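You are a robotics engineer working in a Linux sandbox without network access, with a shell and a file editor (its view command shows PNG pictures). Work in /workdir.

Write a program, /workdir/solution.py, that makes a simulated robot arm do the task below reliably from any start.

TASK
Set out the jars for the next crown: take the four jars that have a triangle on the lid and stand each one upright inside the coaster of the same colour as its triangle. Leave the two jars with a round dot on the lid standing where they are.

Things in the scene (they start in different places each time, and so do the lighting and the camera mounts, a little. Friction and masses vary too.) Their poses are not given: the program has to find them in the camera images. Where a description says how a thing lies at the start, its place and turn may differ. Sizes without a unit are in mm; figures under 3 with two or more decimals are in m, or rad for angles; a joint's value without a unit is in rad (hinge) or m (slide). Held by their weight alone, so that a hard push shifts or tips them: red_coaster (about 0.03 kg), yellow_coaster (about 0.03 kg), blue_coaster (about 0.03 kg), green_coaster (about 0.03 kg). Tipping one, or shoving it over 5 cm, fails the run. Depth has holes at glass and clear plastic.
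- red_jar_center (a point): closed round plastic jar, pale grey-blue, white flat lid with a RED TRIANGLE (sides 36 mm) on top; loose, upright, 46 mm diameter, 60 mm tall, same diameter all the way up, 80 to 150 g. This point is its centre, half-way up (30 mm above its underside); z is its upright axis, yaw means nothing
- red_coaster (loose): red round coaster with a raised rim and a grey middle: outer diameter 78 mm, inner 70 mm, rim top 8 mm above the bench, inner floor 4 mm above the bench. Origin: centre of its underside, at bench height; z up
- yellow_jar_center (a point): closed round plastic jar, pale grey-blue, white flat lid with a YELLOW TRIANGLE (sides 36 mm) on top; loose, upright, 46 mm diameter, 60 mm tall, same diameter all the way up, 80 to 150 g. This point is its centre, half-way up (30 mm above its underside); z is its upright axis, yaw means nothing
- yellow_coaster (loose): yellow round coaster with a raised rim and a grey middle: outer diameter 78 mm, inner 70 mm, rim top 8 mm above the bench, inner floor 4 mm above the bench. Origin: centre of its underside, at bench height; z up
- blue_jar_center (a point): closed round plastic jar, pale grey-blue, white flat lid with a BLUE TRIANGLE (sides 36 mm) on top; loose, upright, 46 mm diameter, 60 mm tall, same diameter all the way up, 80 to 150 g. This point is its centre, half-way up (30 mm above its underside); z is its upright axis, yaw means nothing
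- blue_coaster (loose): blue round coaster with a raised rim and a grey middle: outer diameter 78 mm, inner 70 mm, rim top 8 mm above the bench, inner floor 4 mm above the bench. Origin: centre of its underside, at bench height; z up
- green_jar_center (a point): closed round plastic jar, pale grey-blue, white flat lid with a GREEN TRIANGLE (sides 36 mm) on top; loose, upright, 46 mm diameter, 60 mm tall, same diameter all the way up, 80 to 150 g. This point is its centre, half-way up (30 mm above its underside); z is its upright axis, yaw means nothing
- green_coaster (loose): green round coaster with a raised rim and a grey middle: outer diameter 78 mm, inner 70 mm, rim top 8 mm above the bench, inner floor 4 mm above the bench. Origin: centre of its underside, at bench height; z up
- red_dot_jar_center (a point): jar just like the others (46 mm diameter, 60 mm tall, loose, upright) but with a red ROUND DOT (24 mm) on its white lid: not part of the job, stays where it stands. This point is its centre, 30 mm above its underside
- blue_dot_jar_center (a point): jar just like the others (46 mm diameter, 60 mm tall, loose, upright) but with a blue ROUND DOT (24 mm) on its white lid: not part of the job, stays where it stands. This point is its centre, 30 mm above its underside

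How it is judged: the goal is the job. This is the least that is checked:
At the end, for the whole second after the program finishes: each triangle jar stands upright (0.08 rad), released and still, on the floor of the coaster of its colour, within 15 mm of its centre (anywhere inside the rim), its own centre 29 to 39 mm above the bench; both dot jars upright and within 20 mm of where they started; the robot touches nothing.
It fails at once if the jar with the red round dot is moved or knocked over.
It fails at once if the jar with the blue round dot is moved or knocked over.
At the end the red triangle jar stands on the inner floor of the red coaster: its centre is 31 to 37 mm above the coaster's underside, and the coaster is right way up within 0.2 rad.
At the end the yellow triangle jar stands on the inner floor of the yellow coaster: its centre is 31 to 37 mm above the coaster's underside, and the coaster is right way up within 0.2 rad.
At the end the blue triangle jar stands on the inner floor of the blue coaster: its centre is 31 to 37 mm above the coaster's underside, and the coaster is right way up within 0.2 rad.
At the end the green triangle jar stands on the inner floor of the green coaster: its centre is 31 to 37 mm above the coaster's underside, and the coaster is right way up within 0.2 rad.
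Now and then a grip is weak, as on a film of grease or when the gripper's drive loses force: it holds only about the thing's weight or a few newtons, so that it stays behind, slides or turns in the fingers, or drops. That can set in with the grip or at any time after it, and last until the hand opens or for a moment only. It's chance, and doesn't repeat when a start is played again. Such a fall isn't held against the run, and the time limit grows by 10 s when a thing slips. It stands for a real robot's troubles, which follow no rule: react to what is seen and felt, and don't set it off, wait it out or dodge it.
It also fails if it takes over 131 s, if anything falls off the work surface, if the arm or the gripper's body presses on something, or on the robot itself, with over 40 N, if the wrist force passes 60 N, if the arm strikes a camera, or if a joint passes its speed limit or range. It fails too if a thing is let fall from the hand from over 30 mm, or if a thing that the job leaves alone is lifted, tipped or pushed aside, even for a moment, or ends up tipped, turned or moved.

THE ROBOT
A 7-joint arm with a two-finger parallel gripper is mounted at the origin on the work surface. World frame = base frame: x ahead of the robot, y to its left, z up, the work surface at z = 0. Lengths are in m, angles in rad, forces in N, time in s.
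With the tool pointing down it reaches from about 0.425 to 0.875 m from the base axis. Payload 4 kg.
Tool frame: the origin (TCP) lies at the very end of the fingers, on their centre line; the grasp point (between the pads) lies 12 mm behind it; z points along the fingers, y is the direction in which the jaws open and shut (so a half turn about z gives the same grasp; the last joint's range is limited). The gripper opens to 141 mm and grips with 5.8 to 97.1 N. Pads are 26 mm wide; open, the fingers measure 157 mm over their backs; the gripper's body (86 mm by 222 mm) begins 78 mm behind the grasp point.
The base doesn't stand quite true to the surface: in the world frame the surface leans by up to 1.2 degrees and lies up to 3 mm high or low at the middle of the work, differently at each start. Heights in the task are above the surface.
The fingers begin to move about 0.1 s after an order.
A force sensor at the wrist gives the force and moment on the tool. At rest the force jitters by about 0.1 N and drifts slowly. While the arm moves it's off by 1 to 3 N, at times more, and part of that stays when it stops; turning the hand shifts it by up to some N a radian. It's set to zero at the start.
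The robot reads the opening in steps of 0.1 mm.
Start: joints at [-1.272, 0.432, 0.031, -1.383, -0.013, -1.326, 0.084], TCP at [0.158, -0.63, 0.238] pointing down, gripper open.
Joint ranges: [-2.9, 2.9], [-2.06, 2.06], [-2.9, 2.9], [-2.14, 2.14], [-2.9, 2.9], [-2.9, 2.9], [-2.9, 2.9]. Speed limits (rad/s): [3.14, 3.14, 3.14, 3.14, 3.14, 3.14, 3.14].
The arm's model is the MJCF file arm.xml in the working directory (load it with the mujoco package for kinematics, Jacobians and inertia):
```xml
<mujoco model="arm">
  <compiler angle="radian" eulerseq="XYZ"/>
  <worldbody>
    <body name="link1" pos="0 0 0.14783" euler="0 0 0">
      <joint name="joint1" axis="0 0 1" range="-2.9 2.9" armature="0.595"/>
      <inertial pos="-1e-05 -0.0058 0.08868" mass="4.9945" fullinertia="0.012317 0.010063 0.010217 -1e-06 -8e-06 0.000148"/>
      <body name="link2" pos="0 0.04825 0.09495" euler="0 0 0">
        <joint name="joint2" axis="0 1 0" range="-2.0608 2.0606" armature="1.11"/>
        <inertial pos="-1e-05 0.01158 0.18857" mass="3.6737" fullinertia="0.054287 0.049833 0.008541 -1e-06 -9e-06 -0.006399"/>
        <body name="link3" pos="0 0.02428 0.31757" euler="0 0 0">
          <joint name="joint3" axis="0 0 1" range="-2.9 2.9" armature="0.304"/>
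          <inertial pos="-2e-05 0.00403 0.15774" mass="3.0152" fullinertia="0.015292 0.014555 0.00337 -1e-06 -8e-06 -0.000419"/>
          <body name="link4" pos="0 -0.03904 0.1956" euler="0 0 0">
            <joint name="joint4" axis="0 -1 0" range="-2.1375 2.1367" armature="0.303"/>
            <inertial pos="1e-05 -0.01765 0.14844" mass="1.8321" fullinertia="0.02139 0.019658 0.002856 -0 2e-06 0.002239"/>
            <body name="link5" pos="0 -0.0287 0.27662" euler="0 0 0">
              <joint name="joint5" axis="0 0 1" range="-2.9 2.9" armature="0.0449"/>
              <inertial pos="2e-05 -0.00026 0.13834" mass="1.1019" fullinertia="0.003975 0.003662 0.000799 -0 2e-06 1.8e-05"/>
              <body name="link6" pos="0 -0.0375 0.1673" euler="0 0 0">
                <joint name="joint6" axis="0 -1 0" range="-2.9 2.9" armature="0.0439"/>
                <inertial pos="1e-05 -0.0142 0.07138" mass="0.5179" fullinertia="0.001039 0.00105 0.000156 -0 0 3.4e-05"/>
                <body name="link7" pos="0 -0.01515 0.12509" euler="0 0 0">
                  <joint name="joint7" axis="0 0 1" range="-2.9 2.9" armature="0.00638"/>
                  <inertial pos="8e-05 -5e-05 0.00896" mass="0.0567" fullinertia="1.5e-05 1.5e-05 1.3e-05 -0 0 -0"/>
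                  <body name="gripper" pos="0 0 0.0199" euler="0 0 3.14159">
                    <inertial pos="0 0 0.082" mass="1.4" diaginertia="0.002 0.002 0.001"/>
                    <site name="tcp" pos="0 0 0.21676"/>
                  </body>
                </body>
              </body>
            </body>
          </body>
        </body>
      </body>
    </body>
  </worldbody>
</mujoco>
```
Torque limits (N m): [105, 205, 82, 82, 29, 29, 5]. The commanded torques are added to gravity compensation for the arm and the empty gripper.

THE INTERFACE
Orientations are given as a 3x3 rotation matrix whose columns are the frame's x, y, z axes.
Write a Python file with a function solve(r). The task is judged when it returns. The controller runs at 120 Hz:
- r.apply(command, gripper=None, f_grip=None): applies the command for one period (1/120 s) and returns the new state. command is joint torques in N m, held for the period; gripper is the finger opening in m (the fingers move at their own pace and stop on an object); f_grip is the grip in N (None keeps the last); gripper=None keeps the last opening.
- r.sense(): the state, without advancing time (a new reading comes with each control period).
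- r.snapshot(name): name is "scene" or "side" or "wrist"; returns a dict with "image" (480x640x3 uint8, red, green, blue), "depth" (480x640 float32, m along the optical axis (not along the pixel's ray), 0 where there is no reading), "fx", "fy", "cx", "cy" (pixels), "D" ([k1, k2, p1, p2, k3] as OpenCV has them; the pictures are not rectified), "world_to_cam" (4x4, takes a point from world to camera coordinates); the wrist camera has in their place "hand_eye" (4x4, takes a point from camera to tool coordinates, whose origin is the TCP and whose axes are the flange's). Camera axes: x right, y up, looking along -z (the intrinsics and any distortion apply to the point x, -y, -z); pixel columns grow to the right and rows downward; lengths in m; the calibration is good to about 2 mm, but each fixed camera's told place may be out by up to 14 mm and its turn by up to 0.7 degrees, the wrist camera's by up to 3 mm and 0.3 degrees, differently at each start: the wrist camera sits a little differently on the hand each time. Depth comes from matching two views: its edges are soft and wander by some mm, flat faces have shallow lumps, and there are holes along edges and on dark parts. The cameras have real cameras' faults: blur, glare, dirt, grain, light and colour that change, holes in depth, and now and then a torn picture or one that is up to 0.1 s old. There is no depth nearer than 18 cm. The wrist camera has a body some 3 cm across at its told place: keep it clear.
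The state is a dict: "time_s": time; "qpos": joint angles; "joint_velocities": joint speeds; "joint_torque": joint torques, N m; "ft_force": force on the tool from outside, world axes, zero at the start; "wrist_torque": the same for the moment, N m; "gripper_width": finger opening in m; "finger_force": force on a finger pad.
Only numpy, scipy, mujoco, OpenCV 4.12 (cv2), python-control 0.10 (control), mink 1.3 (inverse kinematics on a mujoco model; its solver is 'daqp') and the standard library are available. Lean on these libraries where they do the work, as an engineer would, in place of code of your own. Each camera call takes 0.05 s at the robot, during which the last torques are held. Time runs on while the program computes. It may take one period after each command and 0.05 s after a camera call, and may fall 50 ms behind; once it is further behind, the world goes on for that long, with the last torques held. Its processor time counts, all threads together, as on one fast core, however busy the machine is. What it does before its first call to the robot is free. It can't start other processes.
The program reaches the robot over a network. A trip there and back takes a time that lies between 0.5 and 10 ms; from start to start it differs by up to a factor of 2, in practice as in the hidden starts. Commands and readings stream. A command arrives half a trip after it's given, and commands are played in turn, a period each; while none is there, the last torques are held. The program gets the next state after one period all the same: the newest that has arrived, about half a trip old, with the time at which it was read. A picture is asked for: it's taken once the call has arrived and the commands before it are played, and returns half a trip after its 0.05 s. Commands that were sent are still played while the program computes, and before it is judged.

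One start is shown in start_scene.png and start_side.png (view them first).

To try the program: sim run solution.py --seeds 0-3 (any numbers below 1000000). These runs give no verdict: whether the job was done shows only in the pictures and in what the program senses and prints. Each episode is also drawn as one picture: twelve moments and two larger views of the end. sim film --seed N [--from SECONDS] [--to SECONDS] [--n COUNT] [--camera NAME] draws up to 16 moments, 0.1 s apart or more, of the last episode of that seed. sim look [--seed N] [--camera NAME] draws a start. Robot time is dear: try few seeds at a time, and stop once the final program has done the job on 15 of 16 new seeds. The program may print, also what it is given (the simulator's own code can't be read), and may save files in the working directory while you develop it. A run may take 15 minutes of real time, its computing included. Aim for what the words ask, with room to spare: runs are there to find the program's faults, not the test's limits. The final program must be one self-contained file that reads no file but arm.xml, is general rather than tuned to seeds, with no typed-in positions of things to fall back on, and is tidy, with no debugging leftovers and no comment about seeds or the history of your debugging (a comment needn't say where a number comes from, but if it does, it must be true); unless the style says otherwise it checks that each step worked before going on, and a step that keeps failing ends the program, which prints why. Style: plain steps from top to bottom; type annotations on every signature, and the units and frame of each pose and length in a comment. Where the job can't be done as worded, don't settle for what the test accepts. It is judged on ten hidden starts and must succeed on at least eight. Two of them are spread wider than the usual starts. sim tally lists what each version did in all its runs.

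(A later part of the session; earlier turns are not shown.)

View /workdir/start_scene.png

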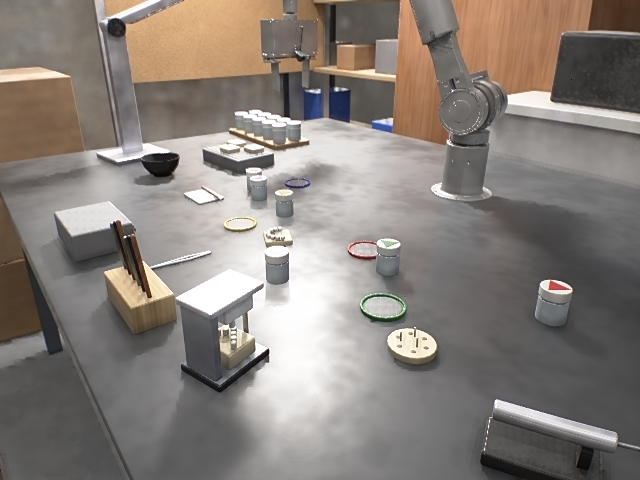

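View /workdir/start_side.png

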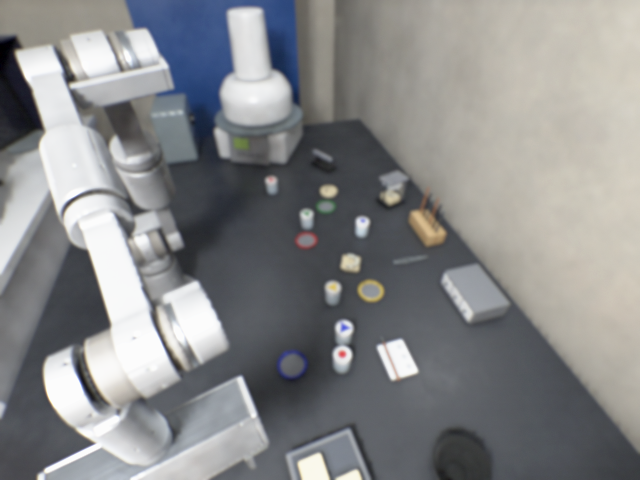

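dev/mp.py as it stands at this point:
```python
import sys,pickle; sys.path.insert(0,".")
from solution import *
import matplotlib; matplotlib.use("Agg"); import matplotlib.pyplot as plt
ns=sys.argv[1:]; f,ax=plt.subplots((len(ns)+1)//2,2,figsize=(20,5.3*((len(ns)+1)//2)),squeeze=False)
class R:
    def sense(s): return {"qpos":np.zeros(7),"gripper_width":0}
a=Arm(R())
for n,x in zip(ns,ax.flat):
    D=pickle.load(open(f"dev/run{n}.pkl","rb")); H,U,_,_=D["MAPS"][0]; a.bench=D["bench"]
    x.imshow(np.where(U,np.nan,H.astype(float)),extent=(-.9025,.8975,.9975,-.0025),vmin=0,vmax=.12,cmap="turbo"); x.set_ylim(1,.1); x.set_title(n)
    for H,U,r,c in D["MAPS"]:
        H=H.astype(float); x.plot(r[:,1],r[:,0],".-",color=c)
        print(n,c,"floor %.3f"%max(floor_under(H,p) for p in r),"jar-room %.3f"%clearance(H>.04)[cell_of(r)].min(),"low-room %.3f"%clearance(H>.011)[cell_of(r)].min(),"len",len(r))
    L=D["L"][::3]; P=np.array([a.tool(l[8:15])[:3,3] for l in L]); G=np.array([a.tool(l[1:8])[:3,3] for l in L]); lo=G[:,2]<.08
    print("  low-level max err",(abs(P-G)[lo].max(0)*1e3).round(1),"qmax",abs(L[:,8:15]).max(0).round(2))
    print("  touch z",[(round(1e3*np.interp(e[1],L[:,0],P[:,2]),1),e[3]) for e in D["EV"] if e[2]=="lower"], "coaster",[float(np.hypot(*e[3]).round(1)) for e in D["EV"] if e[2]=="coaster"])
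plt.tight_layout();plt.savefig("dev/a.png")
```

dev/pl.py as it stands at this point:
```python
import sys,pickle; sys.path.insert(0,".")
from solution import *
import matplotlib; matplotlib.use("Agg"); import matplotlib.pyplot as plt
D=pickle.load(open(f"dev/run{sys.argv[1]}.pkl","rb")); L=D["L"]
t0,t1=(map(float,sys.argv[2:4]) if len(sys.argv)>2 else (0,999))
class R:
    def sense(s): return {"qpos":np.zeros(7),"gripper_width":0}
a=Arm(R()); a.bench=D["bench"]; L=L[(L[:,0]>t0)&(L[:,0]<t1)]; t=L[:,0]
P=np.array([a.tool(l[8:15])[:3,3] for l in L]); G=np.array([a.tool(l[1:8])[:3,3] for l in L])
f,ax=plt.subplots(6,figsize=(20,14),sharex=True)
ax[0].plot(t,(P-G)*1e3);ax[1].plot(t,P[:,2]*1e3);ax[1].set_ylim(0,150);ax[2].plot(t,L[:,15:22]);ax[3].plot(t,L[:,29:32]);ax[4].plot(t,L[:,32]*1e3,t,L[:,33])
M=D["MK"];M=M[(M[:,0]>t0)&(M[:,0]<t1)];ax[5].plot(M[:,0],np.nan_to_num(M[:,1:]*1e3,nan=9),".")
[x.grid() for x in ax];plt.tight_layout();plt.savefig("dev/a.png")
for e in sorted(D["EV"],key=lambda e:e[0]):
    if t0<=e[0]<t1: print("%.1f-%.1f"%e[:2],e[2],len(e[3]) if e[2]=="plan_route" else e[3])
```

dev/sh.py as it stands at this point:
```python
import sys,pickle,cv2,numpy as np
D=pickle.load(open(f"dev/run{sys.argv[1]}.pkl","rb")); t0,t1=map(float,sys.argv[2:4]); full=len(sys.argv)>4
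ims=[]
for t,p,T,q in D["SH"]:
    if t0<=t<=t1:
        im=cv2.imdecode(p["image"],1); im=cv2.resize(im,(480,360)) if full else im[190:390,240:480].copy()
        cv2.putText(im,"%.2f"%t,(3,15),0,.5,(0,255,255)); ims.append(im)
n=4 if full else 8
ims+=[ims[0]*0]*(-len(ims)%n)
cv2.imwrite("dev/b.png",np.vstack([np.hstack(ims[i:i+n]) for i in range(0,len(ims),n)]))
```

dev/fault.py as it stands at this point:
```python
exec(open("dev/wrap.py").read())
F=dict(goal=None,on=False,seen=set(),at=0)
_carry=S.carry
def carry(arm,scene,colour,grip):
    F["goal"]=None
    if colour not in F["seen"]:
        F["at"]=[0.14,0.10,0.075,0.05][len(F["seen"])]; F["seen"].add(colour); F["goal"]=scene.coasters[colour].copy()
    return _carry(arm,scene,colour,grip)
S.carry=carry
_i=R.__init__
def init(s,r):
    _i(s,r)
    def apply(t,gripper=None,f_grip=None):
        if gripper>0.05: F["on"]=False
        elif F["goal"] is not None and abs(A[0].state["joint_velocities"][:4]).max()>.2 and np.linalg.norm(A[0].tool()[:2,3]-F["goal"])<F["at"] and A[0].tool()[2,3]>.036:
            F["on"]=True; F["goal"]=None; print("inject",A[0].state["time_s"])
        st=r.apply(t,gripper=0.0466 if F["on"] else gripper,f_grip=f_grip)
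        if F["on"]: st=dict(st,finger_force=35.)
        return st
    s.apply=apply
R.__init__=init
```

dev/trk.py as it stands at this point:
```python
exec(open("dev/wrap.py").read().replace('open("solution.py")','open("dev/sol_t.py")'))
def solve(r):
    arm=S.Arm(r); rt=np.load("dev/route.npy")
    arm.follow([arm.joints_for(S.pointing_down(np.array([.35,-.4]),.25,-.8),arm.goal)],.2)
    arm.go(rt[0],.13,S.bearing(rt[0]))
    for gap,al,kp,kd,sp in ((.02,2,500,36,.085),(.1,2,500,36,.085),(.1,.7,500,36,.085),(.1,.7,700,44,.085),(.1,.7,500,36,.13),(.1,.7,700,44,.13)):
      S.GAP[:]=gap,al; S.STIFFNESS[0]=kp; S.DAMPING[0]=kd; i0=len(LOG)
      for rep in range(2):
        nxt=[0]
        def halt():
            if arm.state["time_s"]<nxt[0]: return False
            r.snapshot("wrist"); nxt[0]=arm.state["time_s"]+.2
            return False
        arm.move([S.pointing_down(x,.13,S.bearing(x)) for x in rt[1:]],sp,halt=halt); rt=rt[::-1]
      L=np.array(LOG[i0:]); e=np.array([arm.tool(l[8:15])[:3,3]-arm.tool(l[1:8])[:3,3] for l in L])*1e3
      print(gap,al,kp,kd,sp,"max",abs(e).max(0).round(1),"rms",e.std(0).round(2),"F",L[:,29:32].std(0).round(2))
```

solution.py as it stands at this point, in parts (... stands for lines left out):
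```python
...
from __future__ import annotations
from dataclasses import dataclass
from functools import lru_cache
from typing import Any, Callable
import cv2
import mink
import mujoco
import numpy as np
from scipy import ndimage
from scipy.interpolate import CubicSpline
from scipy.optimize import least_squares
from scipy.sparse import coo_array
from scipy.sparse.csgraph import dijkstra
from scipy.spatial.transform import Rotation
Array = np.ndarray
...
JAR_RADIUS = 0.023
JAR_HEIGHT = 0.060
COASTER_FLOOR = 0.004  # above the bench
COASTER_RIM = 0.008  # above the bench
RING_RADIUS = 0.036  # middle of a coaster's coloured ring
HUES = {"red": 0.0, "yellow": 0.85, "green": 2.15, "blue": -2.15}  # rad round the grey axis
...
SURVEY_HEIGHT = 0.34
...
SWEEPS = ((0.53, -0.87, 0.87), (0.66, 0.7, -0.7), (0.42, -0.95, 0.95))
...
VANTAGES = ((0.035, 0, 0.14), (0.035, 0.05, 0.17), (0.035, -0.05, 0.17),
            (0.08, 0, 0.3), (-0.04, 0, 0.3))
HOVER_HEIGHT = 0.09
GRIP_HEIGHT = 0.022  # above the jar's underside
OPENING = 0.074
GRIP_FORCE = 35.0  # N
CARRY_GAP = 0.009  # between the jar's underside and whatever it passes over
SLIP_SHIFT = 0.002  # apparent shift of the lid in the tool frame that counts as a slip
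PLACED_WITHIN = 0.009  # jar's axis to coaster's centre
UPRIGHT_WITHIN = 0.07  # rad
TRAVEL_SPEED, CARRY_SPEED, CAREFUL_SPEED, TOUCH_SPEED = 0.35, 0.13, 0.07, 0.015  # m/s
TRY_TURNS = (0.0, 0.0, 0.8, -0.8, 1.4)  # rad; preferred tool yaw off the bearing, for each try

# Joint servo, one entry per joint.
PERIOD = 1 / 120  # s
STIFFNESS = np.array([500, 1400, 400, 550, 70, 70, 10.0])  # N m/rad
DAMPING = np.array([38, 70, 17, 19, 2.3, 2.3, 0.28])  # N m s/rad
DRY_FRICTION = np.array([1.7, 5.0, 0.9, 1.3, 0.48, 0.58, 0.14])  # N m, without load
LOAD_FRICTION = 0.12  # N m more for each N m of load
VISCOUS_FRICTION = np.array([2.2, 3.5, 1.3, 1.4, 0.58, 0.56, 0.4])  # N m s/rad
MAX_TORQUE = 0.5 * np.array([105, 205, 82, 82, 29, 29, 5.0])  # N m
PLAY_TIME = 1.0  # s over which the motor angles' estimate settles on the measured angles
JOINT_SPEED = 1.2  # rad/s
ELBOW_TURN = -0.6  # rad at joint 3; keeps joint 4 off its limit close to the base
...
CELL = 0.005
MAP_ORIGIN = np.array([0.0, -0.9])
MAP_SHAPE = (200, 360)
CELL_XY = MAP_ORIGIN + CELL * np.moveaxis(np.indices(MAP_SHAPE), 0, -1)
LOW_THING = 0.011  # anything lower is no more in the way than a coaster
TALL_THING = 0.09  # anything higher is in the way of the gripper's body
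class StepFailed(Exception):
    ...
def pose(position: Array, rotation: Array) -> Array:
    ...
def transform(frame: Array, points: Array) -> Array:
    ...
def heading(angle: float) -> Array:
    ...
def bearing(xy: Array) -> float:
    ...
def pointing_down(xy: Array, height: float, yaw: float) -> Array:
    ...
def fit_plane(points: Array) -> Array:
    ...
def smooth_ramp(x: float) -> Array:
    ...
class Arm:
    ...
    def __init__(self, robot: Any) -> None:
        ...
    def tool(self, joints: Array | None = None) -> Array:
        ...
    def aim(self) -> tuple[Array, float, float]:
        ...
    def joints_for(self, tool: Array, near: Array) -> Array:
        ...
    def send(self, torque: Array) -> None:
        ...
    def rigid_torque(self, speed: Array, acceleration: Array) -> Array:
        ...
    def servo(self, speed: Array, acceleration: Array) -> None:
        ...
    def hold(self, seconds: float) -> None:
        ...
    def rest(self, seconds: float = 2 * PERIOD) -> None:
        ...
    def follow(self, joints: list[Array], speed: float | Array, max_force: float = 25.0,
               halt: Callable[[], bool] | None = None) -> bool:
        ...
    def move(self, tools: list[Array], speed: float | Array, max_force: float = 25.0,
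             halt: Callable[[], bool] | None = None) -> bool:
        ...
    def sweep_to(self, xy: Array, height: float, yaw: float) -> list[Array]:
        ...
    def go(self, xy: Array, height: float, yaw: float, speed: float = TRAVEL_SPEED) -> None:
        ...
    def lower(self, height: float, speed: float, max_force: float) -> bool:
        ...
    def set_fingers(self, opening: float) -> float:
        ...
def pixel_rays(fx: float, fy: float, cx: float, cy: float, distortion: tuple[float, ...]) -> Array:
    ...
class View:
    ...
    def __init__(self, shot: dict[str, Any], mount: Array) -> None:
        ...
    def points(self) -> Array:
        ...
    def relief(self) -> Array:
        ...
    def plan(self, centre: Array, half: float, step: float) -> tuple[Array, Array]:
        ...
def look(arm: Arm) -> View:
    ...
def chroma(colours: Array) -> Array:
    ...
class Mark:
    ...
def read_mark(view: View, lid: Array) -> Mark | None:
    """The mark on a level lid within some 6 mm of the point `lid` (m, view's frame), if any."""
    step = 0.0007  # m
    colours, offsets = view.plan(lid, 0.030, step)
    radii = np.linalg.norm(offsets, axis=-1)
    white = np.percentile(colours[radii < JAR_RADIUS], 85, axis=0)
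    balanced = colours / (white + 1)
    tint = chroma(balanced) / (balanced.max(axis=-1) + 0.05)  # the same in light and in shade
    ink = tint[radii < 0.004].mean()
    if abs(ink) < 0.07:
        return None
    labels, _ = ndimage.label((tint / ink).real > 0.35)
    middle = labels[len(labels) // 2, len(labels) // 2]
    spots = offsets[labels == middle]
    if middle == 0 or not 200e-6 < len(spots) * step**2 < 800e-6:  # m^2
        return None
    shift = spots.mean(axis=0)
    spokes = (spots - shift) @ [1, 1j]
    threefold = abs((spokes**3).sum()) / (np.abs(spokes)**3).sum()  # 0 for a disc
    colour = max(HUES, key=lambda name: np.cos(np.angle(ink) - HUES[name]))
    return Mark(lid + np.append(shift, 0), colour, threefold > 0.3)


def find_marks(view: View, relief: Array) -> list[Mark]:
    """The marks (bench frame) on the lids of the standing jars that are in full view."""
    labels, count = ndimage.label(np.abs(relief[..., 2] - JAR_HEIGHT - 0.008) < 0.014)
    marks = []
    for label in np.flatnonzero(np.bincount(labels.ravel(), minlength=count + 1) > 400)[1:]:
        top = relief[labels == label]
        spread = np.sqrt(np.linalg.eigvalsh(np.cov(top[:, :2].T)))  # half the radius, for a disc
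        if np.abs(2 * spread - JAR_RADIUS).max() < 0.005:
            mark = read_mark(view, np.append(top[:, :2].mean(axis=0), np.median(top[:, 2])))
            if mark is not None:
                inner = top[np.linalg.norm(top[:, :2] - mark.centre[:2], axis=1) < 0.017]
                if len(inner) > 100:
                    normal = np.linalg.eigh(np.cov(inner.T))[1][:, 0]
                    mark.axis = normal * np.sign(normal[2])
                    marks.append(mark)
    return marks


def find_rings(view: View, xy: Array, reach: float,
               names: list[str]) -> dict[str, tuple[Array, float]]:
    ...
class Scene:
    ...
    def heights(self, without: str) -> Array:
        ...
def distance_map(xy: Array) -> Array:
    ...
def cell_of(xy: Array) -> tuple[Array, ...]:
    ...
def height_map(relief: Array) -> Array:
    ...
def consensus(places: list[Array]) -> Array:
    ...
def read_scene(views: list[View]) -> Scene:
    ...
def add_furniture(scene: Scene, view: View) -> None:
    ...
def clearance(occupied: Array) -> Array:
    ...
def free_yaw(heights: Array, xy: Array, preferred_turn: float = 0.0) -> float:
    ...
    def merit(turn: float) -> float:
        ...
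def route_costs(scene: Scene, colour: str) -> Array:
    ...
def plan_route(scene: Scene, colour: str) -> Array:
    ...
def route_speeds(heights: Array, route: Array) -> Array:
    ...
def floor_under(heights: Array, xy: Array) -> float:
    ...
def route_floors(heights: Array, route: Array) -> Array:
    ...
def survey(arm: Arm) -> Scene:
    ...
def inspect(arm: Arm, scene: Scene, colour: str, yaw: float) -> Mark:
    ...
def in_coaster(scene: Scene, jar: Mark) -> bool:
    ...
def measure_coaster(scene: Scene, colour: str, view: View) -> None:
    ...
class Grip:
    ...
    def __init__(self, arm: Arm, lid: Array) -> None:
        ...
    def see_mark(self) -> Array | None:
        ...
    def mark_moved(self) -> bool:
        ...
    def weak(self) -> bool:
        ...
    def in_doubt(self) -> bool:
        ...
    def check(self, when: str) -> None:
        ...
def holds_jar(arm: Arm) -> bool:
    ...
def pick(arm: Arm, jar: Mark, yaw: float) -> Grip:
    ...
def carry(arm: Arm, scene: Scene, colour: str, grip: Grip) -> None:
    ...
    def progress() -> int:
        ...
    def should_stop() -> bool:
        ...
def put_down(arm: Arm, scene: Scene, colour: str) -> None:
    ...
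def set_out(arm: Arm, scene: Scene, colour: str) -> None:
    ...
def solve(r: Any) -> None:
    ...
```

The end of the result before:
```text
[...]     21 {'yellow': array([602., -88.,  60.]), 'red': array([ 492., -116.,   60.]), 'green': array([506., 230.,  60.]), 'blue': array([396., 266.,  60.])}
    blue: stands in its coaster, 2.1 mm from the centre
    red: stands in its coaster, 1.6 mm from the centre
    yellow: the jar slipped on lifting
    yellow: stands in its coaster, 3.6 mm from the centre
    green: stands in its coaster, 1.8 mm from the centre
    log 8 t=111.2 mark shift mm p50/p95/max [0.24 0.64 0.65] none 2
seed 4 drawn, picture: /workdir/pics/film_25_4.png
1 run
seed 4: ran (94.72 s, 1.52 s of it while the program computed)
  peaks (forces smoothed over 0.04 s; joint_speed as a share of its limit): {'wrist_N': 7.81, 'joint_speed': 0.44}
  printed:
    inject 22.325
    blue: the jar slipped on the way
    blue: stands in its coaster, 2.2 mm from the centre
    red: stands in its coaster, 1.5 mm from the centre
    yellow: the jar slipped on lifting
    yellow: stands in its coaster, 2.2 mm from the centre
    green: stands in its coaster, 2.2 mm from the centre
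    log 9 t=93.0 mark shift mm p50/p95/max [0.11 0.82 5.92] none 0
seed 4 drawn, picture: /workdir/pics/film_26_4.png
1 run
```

```bash
cd /workdir; export PYTHONPATH=$PYTHONPATH:.:dev; python dev/mp.py 8 9; python dev/pl.py 8 40 111 >/dev/null; sed -i 's/max()>.2 and/max()>.08 and/; s/\[0.14,0.10,0.075,0.05\]/[0.10,0.085,0.075,0.065]/' dev/fault.py; sim run dev/fault.py --seeds 2-4; cp dev/a.png dev/c.png; python dev/mp.py 10 11 12 | grep touch
```

View /workdir/dev/c.png

```text
8 blue floor 0.080 jar-room 0.010 low-room 0.010 len 30
8 red floor 0.008 jar-room 0.086 low-room 0.086 len 8
8 yellow floor 0.043 jar-room 0.060 low-room 0.010 len 13
8 yellow floor 0.043 jar-room 0.060 low-room 0.010 len 13
8 green floor 0.084 jar-room 0.000 low-room 0.000 len 30
  low-level max err [3.8 5.3 2.1] qmax [1.65 0.82 0.61 1.95 0.49 1.62 1.39]
  touch z [(np.float64(29.6), True), (np.float64(25.8), True), (np.float64(39.0), False), (np.float64(25.8), True), (np.float64(26.3), True)] coaster [0.7, 0.6, 0.9, 0.5, 0.3, 0.7, 1.0, 1.4]
9 blue floor 0.008 jar-room 0.061 low-room 0.061 len 30
9 blue floor 0.008 jar-room 0.087 low-room 0.087 len 8
9 red floor 0.008 jar-room 0.086 low-room 0.086 len 8
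9 yellow floor 0.008 jar-room 0.112 low-room 0.056 len 24
9 yellow floor 0.008 jar-room 0.108 low-room 0.057 len 24
9 green floor 0.008 jar-room 0.085 low-room 0.075 len 38
  low-level max err [4.9 6.4 2.5] qmax [1.42 0.93 0.6  2.05 0.51 1.48 1.39]
  touch z [(np.float64(19.9), False), (np.float64(26.2), True), (np.float64(26.2), True), (np.float64(20.4), False), (np.float64(26.0), True), (np.float64(26.5), True)] coaster [1.0, 1.1, 1.6, 0.5, 1.0, 0.8, 1.2, 1.5]
seed 2: ran (118.88 s, 1.96 s of it while the program computed)
  peaks (forces smoothed over 0.04 s; joint_speed as a share of its limit): {'wrist_N': 8.08, 'joint_speed': 0.5}
  printed:
    inject 19.7833
    yellow: the jar slipped on the way
    yellow: stands in its coaster, 1.5 mm from the centre
    inject 44.375
    blue: the jar slipped on the way
    blue: stands in its coaster, 2.7 mm from the centre
    inject 68.1833
    green: the jar slipped on the way
    green: the jar slipped on the way
    green: stands in its coaster, 2.2 mm from the centre
    inject 102.4417
    red: the jar slipped on the way
    red: stands in its coaster, 2.0 mm from the centre
    log 11 t=117.1 mark shift mm p50/p95/max [0.12 6.5  8.89] none 0
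seed 3: ran (106.01 s, 1.62 s of it while the program computed)
  peaks (forces smoothed over 0.04 s; joint_speed as a share of its limit): {'wrist_N': 7.18, 'joint_speed': 0.38}
  printed:
    inject 18.0417
    yellow: the jar slipped on lifting
    yellow: stands in its coaster, 2.0 mm from the centre
    inject 41.5167
    red: the jar slipped on the way
    red: stands in its coaster, 2.9 mm from the centre
    inject 64.2083
    green: the jar slipped on the way
    green: stands in its coaster, 1.1 mm from the centre
    inject 87.6
    blue: the jar slipped on the way
    blue: stands in its coaster, 2.9 mm from the centre
    log 10 t=104.2 mark shift mm p50/p95/max [0.07 6.12 8.59] none 0
seed 4: ran (110.98 s, 1.71 s of it while the program computed)
  peaks (forces smoothed over 0.04 s; joint_speed as a share of its limit): {'wrist_N': 7.05, 'joint_speed': 0.44}
  printed:
    inject 22.8083
    blue: the jar slipped on the way
    blue: stands in its coaster, 1.4 mm from the centre
    inject 43.8917
    red: the jar slipped on the way
    red: stands in its coaster, 2.0 mm from the centre
    inject 69.875
    yellow: the jar slipped on the way
    yellow: the jar slipped on the way
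    yellow: stands in its coaster, 2.3 mm from the centre
    inject 95.6333
    green: the jar slipped on the way
    green: stands in its coaster, 3.4 mm from the centre
    log 12 t=109.2 mark shift mm p50/p95/max [ 0.14  3.71 16.81] none 2
seed 2 drawn, picture: /workdir/pics/film_29_2.png
seed 3 drawn, picture: /workdir/pics/film_29_3.png
seed 4 drawn, picture: /workdir/pics/film_29_4.png
3 run
  touch z [(np.float64(20.1), False), (np.float64(25.7), True), (np.float64(19.9), False), (np.float64(26.2), True), (np.float64(20.2), False), (np.float64(26.2), True), (np.float64(20.1), False), (np.float64(26.3), True)] coaster [0.9, 0.4, 13.5, 0.4, 0.8, 3.3, 0.2, 0.4, 7.7, 0.0, 1.3, 1.6]
  touch z [(np.float64(20.1), False), (np.float64(26.3), True), (np.float64(20.7), False), (np.float64(26.5), True), (np.float64(20.0), False), (np.float64(37.7), True), (np.float64(26.4), True), (np.float64(19.9), False), (np.float64(28.7), True)] coaster [0.4, 1.0, 0.4, 4.1, 1.0, 1.7, 9.2, 0.2, 3.5, 4.0, 0.6, 2.9, 0.6, 0.3]
  touch z [(np.float64(19.9), False), (np.float64(26.2), True), (np.float64(20.0), False), (np.float64(26.2), True), (np.float64(20.2), False), (np.float64(26.9), True), (np.float64(37.3), True), (np.float64(26.7), True)] coaster [0.9, 0.1, 0.8, 12.6, 0.6, 0.5, 2.1, 0.6, 2.4, 1.1, 1.7]
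```

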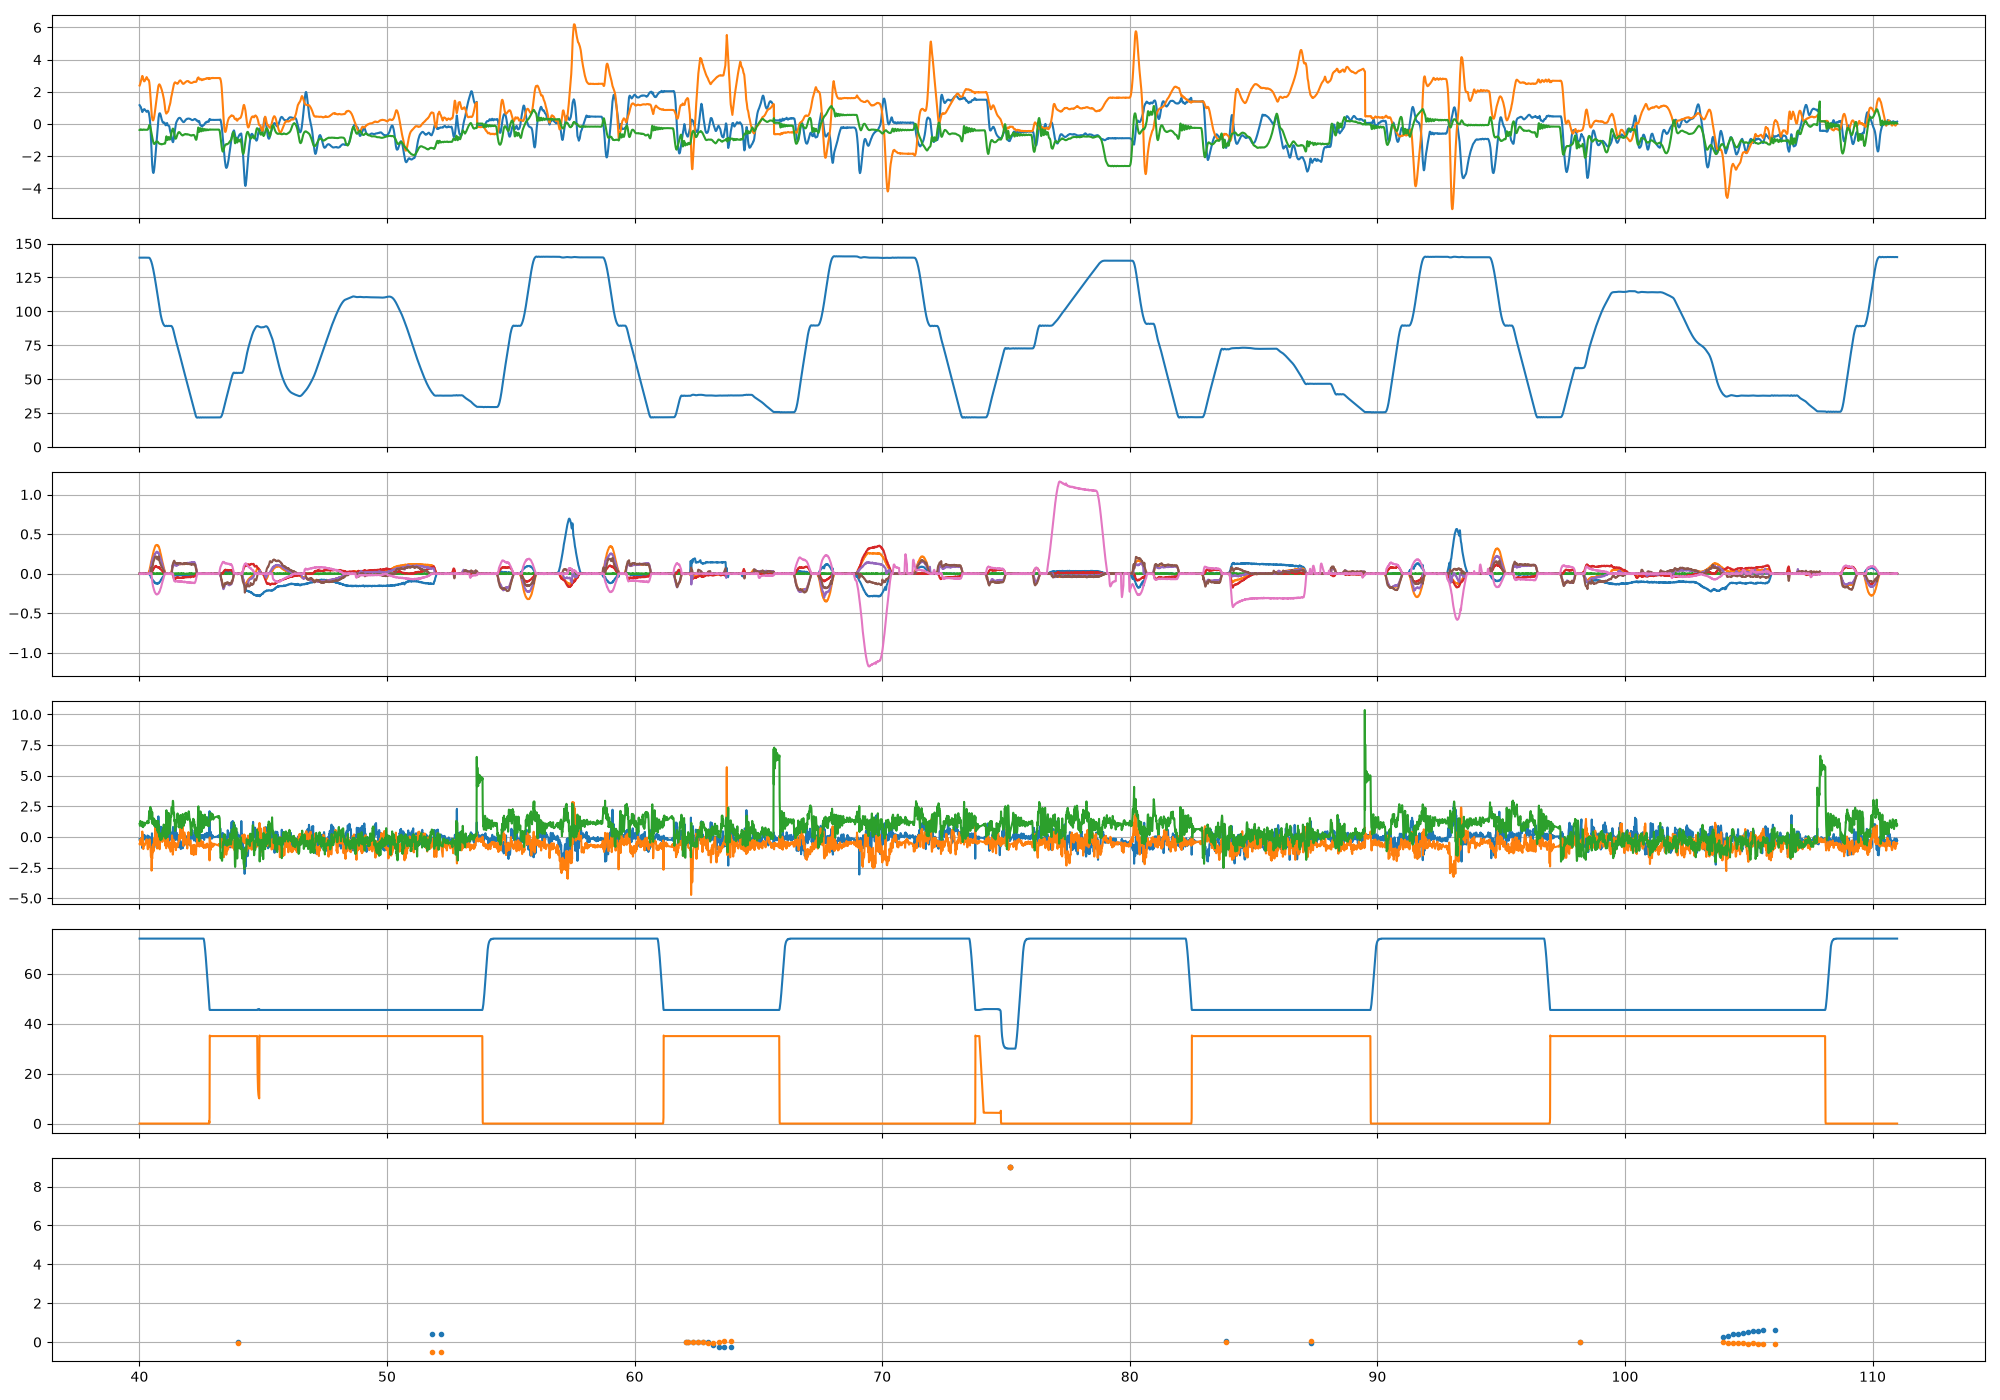

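```bash
cd /workdir; sim run solution.py --seeds 100-107
```

```text
seed 100: ran (70.8 s, 1.37 s of it while the program computed)
  peaks (forces smoothed over 0.04 s; joint_speed as a share of its limit): {'wrist_N': 6.2, 'joint_speed': 0.44}
  printed:
    red: stands in its coaster, 2.6 mm from the centre
    yellow: stands in its coaster, 2.0 mm from the centre
    blue: stands in its coaster, 2.0 mm from the centre
    green: stands in its coaster, 2.0 mm from the centre
seed 101: ran (74.93 s, 1.37 s of it while the program computed)
  peaks (forces smoothed over 0.04 s; joint_speed as a share of its limit): {'wrist_N': 7.25, 'joint_speed': 0.29}
  printed:
    green: stands in its coaster, 1.8 mm from the centre
    yellow: stands in its coaster, 2.0 mm from the centre
    blue: stands in its coaster, 1.7 mm from the centre
    red: stands in its coaster, 2.6 mm from the centre
seed 102: ran (77.96 s, 1.33 s of it while the program computed)
  peaks (forces smoothed over 0.04 s; joint_speed as a share of its limit): {'wrist_N': 6.91, 'joint_speed': 0.25}
  printed:
    green: stands in its coaster, 3.3 mm from the centre
    blue: stands in its coaster, 2.5 mm from the centre
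    yellow: stands in its coaster, 2.1 mm from the centre
    red: stands in its coaster, 1.3 mm from the centre
seed 103: ran (73.13 s, 1.38 s of it while the program computed)
  peaks (forces smoothed over 0.04 s; joint_speed as a share of its limit): {'wrist_N': 8.07, 'joint_speed': 0.42}
  printed:
    blue: stands in its coaster, 3.1 mm from the centre
    red: stands in its coaster, 2.9 mm from the centre
    green: stands in its coaster, 2.0 mm from the centre
    yellow: stands in its coaster, 2.9 mm from the centre
seed 104: ran (98.4 s, 1.11 s of it while the program computed)
  peaks (forces smoothed over 0.04 s; joint_speed as a share of its limit): {'wrist_N': 8.28, 'joint_speed': 0.44}
  printed:
    yellow: the jar slipped on lifting
    yellow: stands in its coaster, 1.9 mm from the centre
    red: stands in its coaster, 2.0 mm from the centre
    green: stands in its coaster, 1.4 mm from the centre
    blue: the jar slipped on lifting
    blue: stands in its coaster, 1.1 mm from the centre
seed 105: ran (67.48 s, 1.23 s of it while the program computed)
  peaks (forces smoothed over 0.04 s; joint_speed as a share of its limit): {'wrist_N': 8.27, 'joint_speed': 0.38}
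  printed:
    blue: stands in its coaster, 2.0 mm from the centre
    yellow: stands in its coaster, 1.7 mm from the centre
    green: stands in its coaster, 1.9 mm from the centre
    red: stands in its coaster, 3.1 mm from the centre
seed 106: ran (104.84 s, 1.09 s of it while the program computed)
  peaks (forces smoothed over 0.04 s; joint_speed as a share of its limit): {'wrist_N': 6.8, 'joint_speed': 0.44}
  printed:
    blue: stands in its coaster, 2.6 mm from the centre
    green: stands in its coaster, 2.2 mm from the centre
    yellow: the jar slipped on the way
    yellow: the jar slipped on the way
    yellow: the jar slipped on the way
    yellow: stands in its coaster, 1.4 mm from the centre
    red: stands in its coaster, 1.8 mm from the centre
seed 107: ran (87.4 s, 1.23 s of it while the program computed)
  peaks (forces smoothed over 0.04 s; joint_speed as a share of its limit): {'wrist_N': 7.99, 'joint_speed': 0.48}
  printed:
    blue: stands in its coaster, 0.9 mm from the centre
    red: the grip went weak on the way
    red: stands in its coaster, 1.4 mm from the centre
    green: stands in its coaster, 1.9 mm from the centre
    yellow: stands in its coaster, 0.8 mm from the centre
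seed 100 drawn, picture: /workdir/pics/film_37_100.png
seed 101 drawn, picture: /workdir/pics/film_37_101.png
seed 102 drawn, picture: /workdir/pics/film_37_102.png
seed 103 drawn, picture: /workdir/pics/film_37_103.png
seed 104 drawn, picture: /workdir/pics/film_37_104.png
seed 105 drawn, picture: /workdir/pics/film_37_105.png
seed 106 drawn, picture: /workdir/pics/film_37_106.png
seed 107 drawn, picture: /workdir/pics/film_37_107.png
8 run
```

```bash
cd /workdir; export PYTHONPATH=$PYTHONPATH:.:dev; sim run dev/wrap.py --seeds 106; python dev/pl.py 13 | grep -E "carry|lower"; python - <<'E'
import cv2,numpy as np,pickle
ims=[cv2.imread(f"pics/film_37_{s}.png")[675:,600:] for s in range(100,108)]
cv2.imwrite("dev/c.png",np.vstack([np.hstack(ims[i:i+4]) for i in(0,4)]))
M=pickle.load(open("dev/run13.pkl","rb"))["MK"]; print(M[~(np.hypot(M[:,1],M[:,2])<.001)].round(4))
E
```

View /workdir/dev/c.png

```text
seed 106: ran (105.22 s, 1.65 s of it while the program computed)
  peaks (forces smoothed over 0.04 s; joint_speed as a share of its limit): {'wrist_N': 6.78, 'joint_speed': 0.44}
  printed:
    blue: stands in its coaster, 2.2 mm from the centre
    green: stands in its coaster, 2.2 mm from the centre
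    yellow: the jar slipped on the way
    yellow: the jar slipped on the way
    yellow: the jar slipped on the way
    yellow: stands in its coaster, 1.0 mm from the centre
    red: stands in its coaster, 1.6 mm from the centre
    log 13 t=103.4 mark shift mm p50/p95/max [0.2  2.08 2.76] none 3
seed 106 drawn, picture: /workdir/pics/film_38_106.png
1 run
17.8-29.7 carry None
29.7-30.8 lower True
38.5-41.7 carry None
41.7-42.8 lower True
50.9-52.6 carry None
52.6-54.1 lower True
60.0-61.2 carry None
61.2-62.8 lower True
69.1-71.2 carry None
71.2-72.7 lower True
79.3-83.3 carry None
83.3-84.6 lower True
93.0-99.2 carry None
99.2-100.2 lower True
[[ 5.19583e+01 -7.00000e-04 -9.00000e-04]
 [ 5.21667e+01  4.00000e-04 -2.60000e-03]
 [ 5.26083e+01  5.00000e-04 -2.70000e-03]
 [ 5.26083e+01  5.00000e-04 -2.70000e-03]
 [ 6.08250e+01  4.00000e-04 -2.70000e-03]
 [ 6.12500e+01  4.00000e-04 -2.70000e-03]
 [ 6.12500e+01  3.00000e-04 -2.70000e-03]
 [ 6.98583e+01  6.00000e-04  1.50000e-03]
 [ 7.01583e+01  4.00000e-04  1.20000e-03]
 [ 7.07583e+01          nan          nan]
 [ 7.11833e+01          nan          nan]
 [ 7.11833e+01          nan          nan]
 [ 9.59167e+01  9.00000e-04 -5.00000e-04]
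 [ 9.61250e+01  1.10000e-03 -3.00000e-04]
 [ 9.63250e+01  1.10000e-03 -3.00000e-04]
 [ 9.65250e+01  1.10000e-03 -3.00000e-04]
 [ 9.67333e+01  1.20000e-03 -3.00000e-04]
 [ 9.69333e+01  1.30000e-03 -3.00000e-04]
 [ 9.71333e+01  1.30000e-03 -4.00000e-04]
 [ 9.73417e+01  1.40000e-03 -4.00000e-04]
 [ 9.75417e+01  1.40000e-03 -4.00000e-04]
 [ 9.77500e+01  1.40000e-03 -4.00000e-04]
 [ 9.79500e+01  1.40000e-03 -4.00000e-04]
 [ 9.84583e+01  1.20000e-03 -4.00000e-04]]
```

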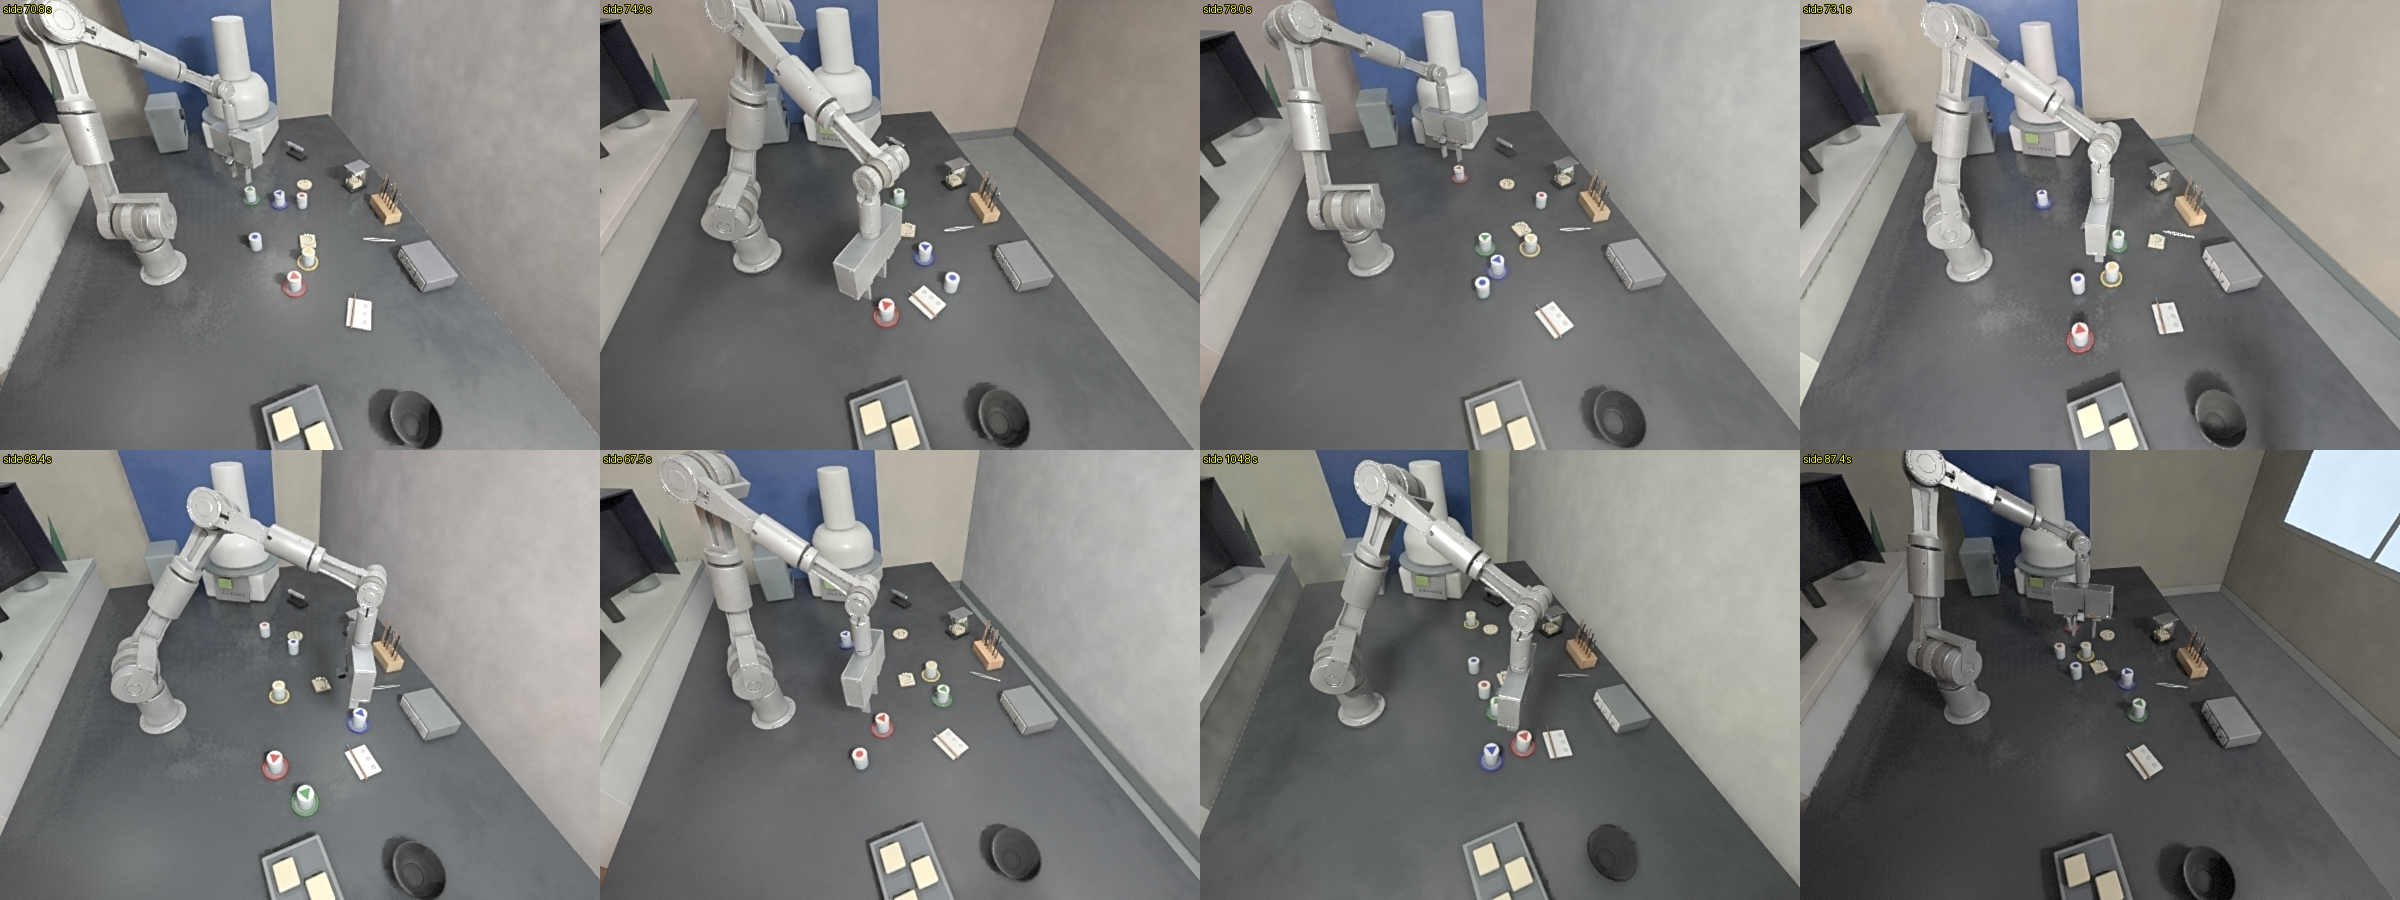

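```bash
cd /workdir; export PYTHONPATH=$PYTHONPATH:.:dev; python dev/sh.py 13 50 72
```

View /workdir/dev/b.png

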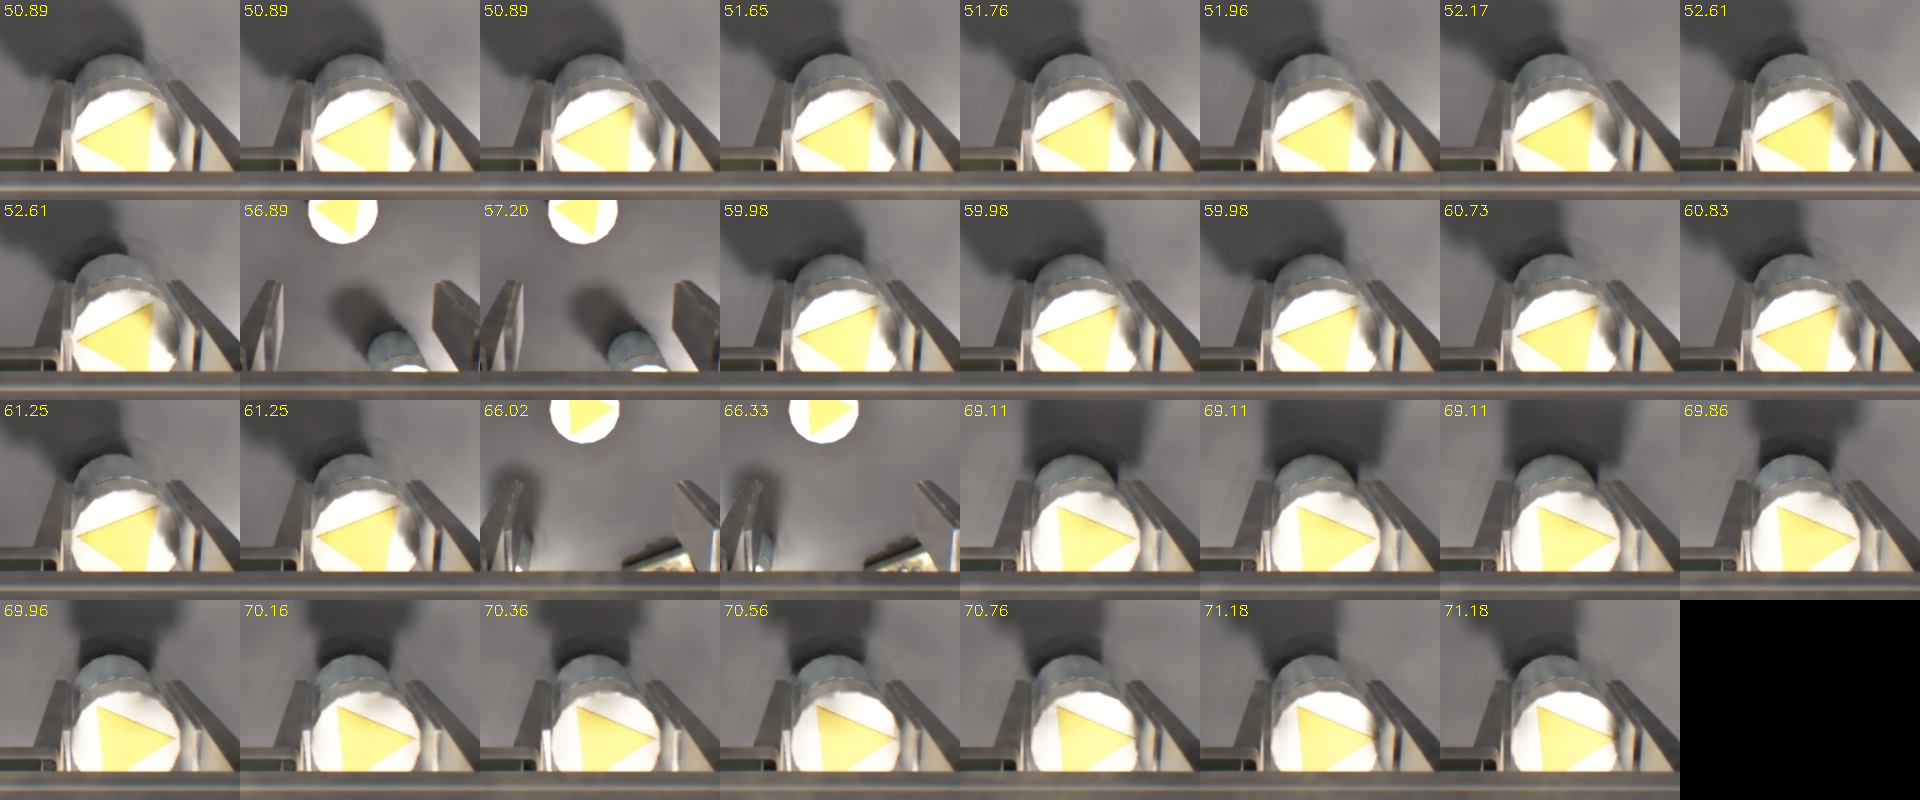

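```bash
cd /workdir; export PYTHONPATH=$PYTHONPATH:.:dev; cat > dev/off3.py <<'E'
import pickle
from solution import *
def rm(view,lid,levels,op,rad):
    step=.0007; colours,offsets=view.plan(lid,.03,step); radii=np.linalg.norm(offsets,axis=-1)
    b=colours/(np.percentile(colours[radii<JAR_RADIUS],85,axis=0)+1); tint=chroma(b)/(b.max(-1)+.05); ink=tint[radii<.004].mean()
    if abs(ink)<.07: return None
    cs=[]
    for l in levels:
        m=((tint/ink).real>l)&(radii<rad)
        if op: m=ndimage.binary_opening(m,iterations=op)
        lab,_=ndimage.label(m); k=lab[len(lab)//2,len(lab)//2]; sp=offsets[lab==k]
        if k and 200e-6<len(sp)*step**2<800e-6: cs.append(sp.mean(0))
    return np.median(cs,0) if cs else None
G=[]
for n in(0,1,4,5,6,7,8,13):
    g=None
    for t,p,T,q in pickle.load(open(f"dev/run{n}.pkl","rb"))["SH"]:
        if T[2,3]>.13: g=None; continue
        p["image"]=cv2.imdecode(p["image"],1)[:,:,::-1].copy()
        if g is None: g=[];G.append((n,t,g))
        g.append(View(p,np.eye(4)))
for cfg in(((.35,),0,1),((.5,),0,1),((.3,.45,.6),0,.026),((.3,.45,.6),2,.026),((.35,.45,.55),2,.026),((.45,),3,.026),((.3,.4,.5),3,.026)):
    out=[]
    for n,t,g in G:
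        c=[rm(v,np.array([0,0,-.038]),*cfg) for v in g]
        d=max(np.linalg.norm(x-c[0])*1e3 if x is not None and c[0] is not None else 99 for x in c)
        if d>.8: out.append("%d@%.0f:%.1f"%(n,t,d))
    print(cfg,len(G),out)
E
python dev/off3.py
```

```text
((0.35,), 0, 1) 41 ['1@55:8.4', '5@18:1.5', '7@53:0.8', '8@43:0.8', '8@74:99.0', '13@51:2.5', '13@60:2.9', '13@69:99.0', '13@93:1.4']
((0.5,), 0, 1) 41 ['1@55:8.4', '7@81:3.3', '8@74:99.0']
((0.3, 0.45, 0.6), 0, 0.026) 41 ['1@55:8.4', '7@81:1.3', '8@74:99.0', '13@93:1.0']
((0.3, 0.45, 0.6), 2, 0.026) 41 ['1@55:8.5', '7@81:1.8', '8@74:99.0']
((0.35, 0.45, 0.55), 2, 0.026) 41 ['1@55:8.4', '7@81:1.8', '8@74:99.0']
((0.45,), 3, 0.026) 41 ['1@55:8.5', '7@81:2.7', '8@74:99.0']
((0.3, 0.4, 0.5), 3, 0.026) 41 ['1@55:8.3', '7@81:1.0', '8@43:0.8', '8@74:99.0']
```

```bash
cd /workdir; export PYTHONPATH=$PYTHONPATH:.:dev; python - <<'E'
s=open("solution.py").read()
a=s.index("    labels, _ = ndimage.label((tint / ink)"); b=s.index("def find_marks")
s=s[:a]+'''    shifts, threefolds = [], []
    for level in (0.3, 0.4, 0.5):  # a low one can take in warm shade, a high one can miss pale ink
        inked = ((tint / ink).real > level) & (radii < JAR_RADIUS + 0.003)
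        labels, _ = ndimage.label(ndimage.binary_opening(inked, iterations=2))
        middle = labels[len(labels) // 2, len(labels) // 2]
        spots = offsets[labels == middle]
        if middle > 0 and 200e-6 < len(spots) * step**2 < 800e-6:  # m^2
            shifts.append(spots.mean(axis=0))
            spokes = (spots - shifts[-1]) @ [1, 1j]
            threefolds.append(abs((spokes**3).sum()) / (np.abs(spokes)**3).sum())  # 0 for a disc
    if not shifts:
        return None
    colour = max(HUES, key=lambda name: np.cos(np.angle(ink) - HUES[name]))
    return Mark(lid + np.append(np.median(shifts, axis=0), 0), colour, np.median(threefolds) > 0.3)


'''+s[b:]
s=s.replace("SLIP_SHIFT = 0.002 ","SLIP_SHIFT = 0.0025 ")
open("solution.py","w").write(s)
open("dev/sol_t.py","w").write(s.replace("np.median(threefolds) > 0.3","(np.median(threefolds),abs(ink),np.angle(ink))"))
E
sed -i 's/^for cfg in.*/for cfg in(((.3,.4,.5),2,.026),):/' dev/off3.py; python dev/off3.py; python - <<'E'
import pickle,time,sol_t as S,cv2,numpy as np
A=[]
for n in range(14):
    for t,p,T,q in pickle.load(open(f"dev/run{n}.pkl","rb"))["SH"]:
        if T[2,3]<.13: continue
        p["image"]=cv2.imdecode(p["image"],1)[:,:,::-1].copy(); p["depth"]=cv2.imdecode(p["depth"],-1).astype(np.float32)/1e4
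        v=S.View(p,T); A+=[(list(S.HUES).index(m.colour),*m.triangle) for m in S.find_marks(v,v.relief())]
A=np.array(A); print(np.histogram(A[:,1],np.arange(0,.8,.05))[0])
for c in range(4): B=A[A[:,0]==c]; print(c,len(B),"ink min",B[:,2].min().round(2),"hue",B[:,3].min().round(2),B[:,3].max().round(2))
t=time.process_time(); [S.read_mark(v,S.find_marks.__defaults__ or np.array([*T[:2,3]+.035*T[:2,0],.06])) for _ in range(20)]; print((time.process_time()-t)/20)
E
```

```text
((0.3, 0.4, 0.5), 2, 0.026) 41 ['1@55:8.4', '7@81:0.9', '8@74:99.0']
[187   0   1   0   0   0   0   0   3   2   4 121 515   0   0]
0 263 ink min 0.24 hue -0.1 0.14
1 161 ink min 0.11 hue 0.83 1.05
2 161 ink min 0.18 hue 1.65 2.53
3 248 ink min 0.14 hue -2.31 -1.84
0.002919866050000053
```

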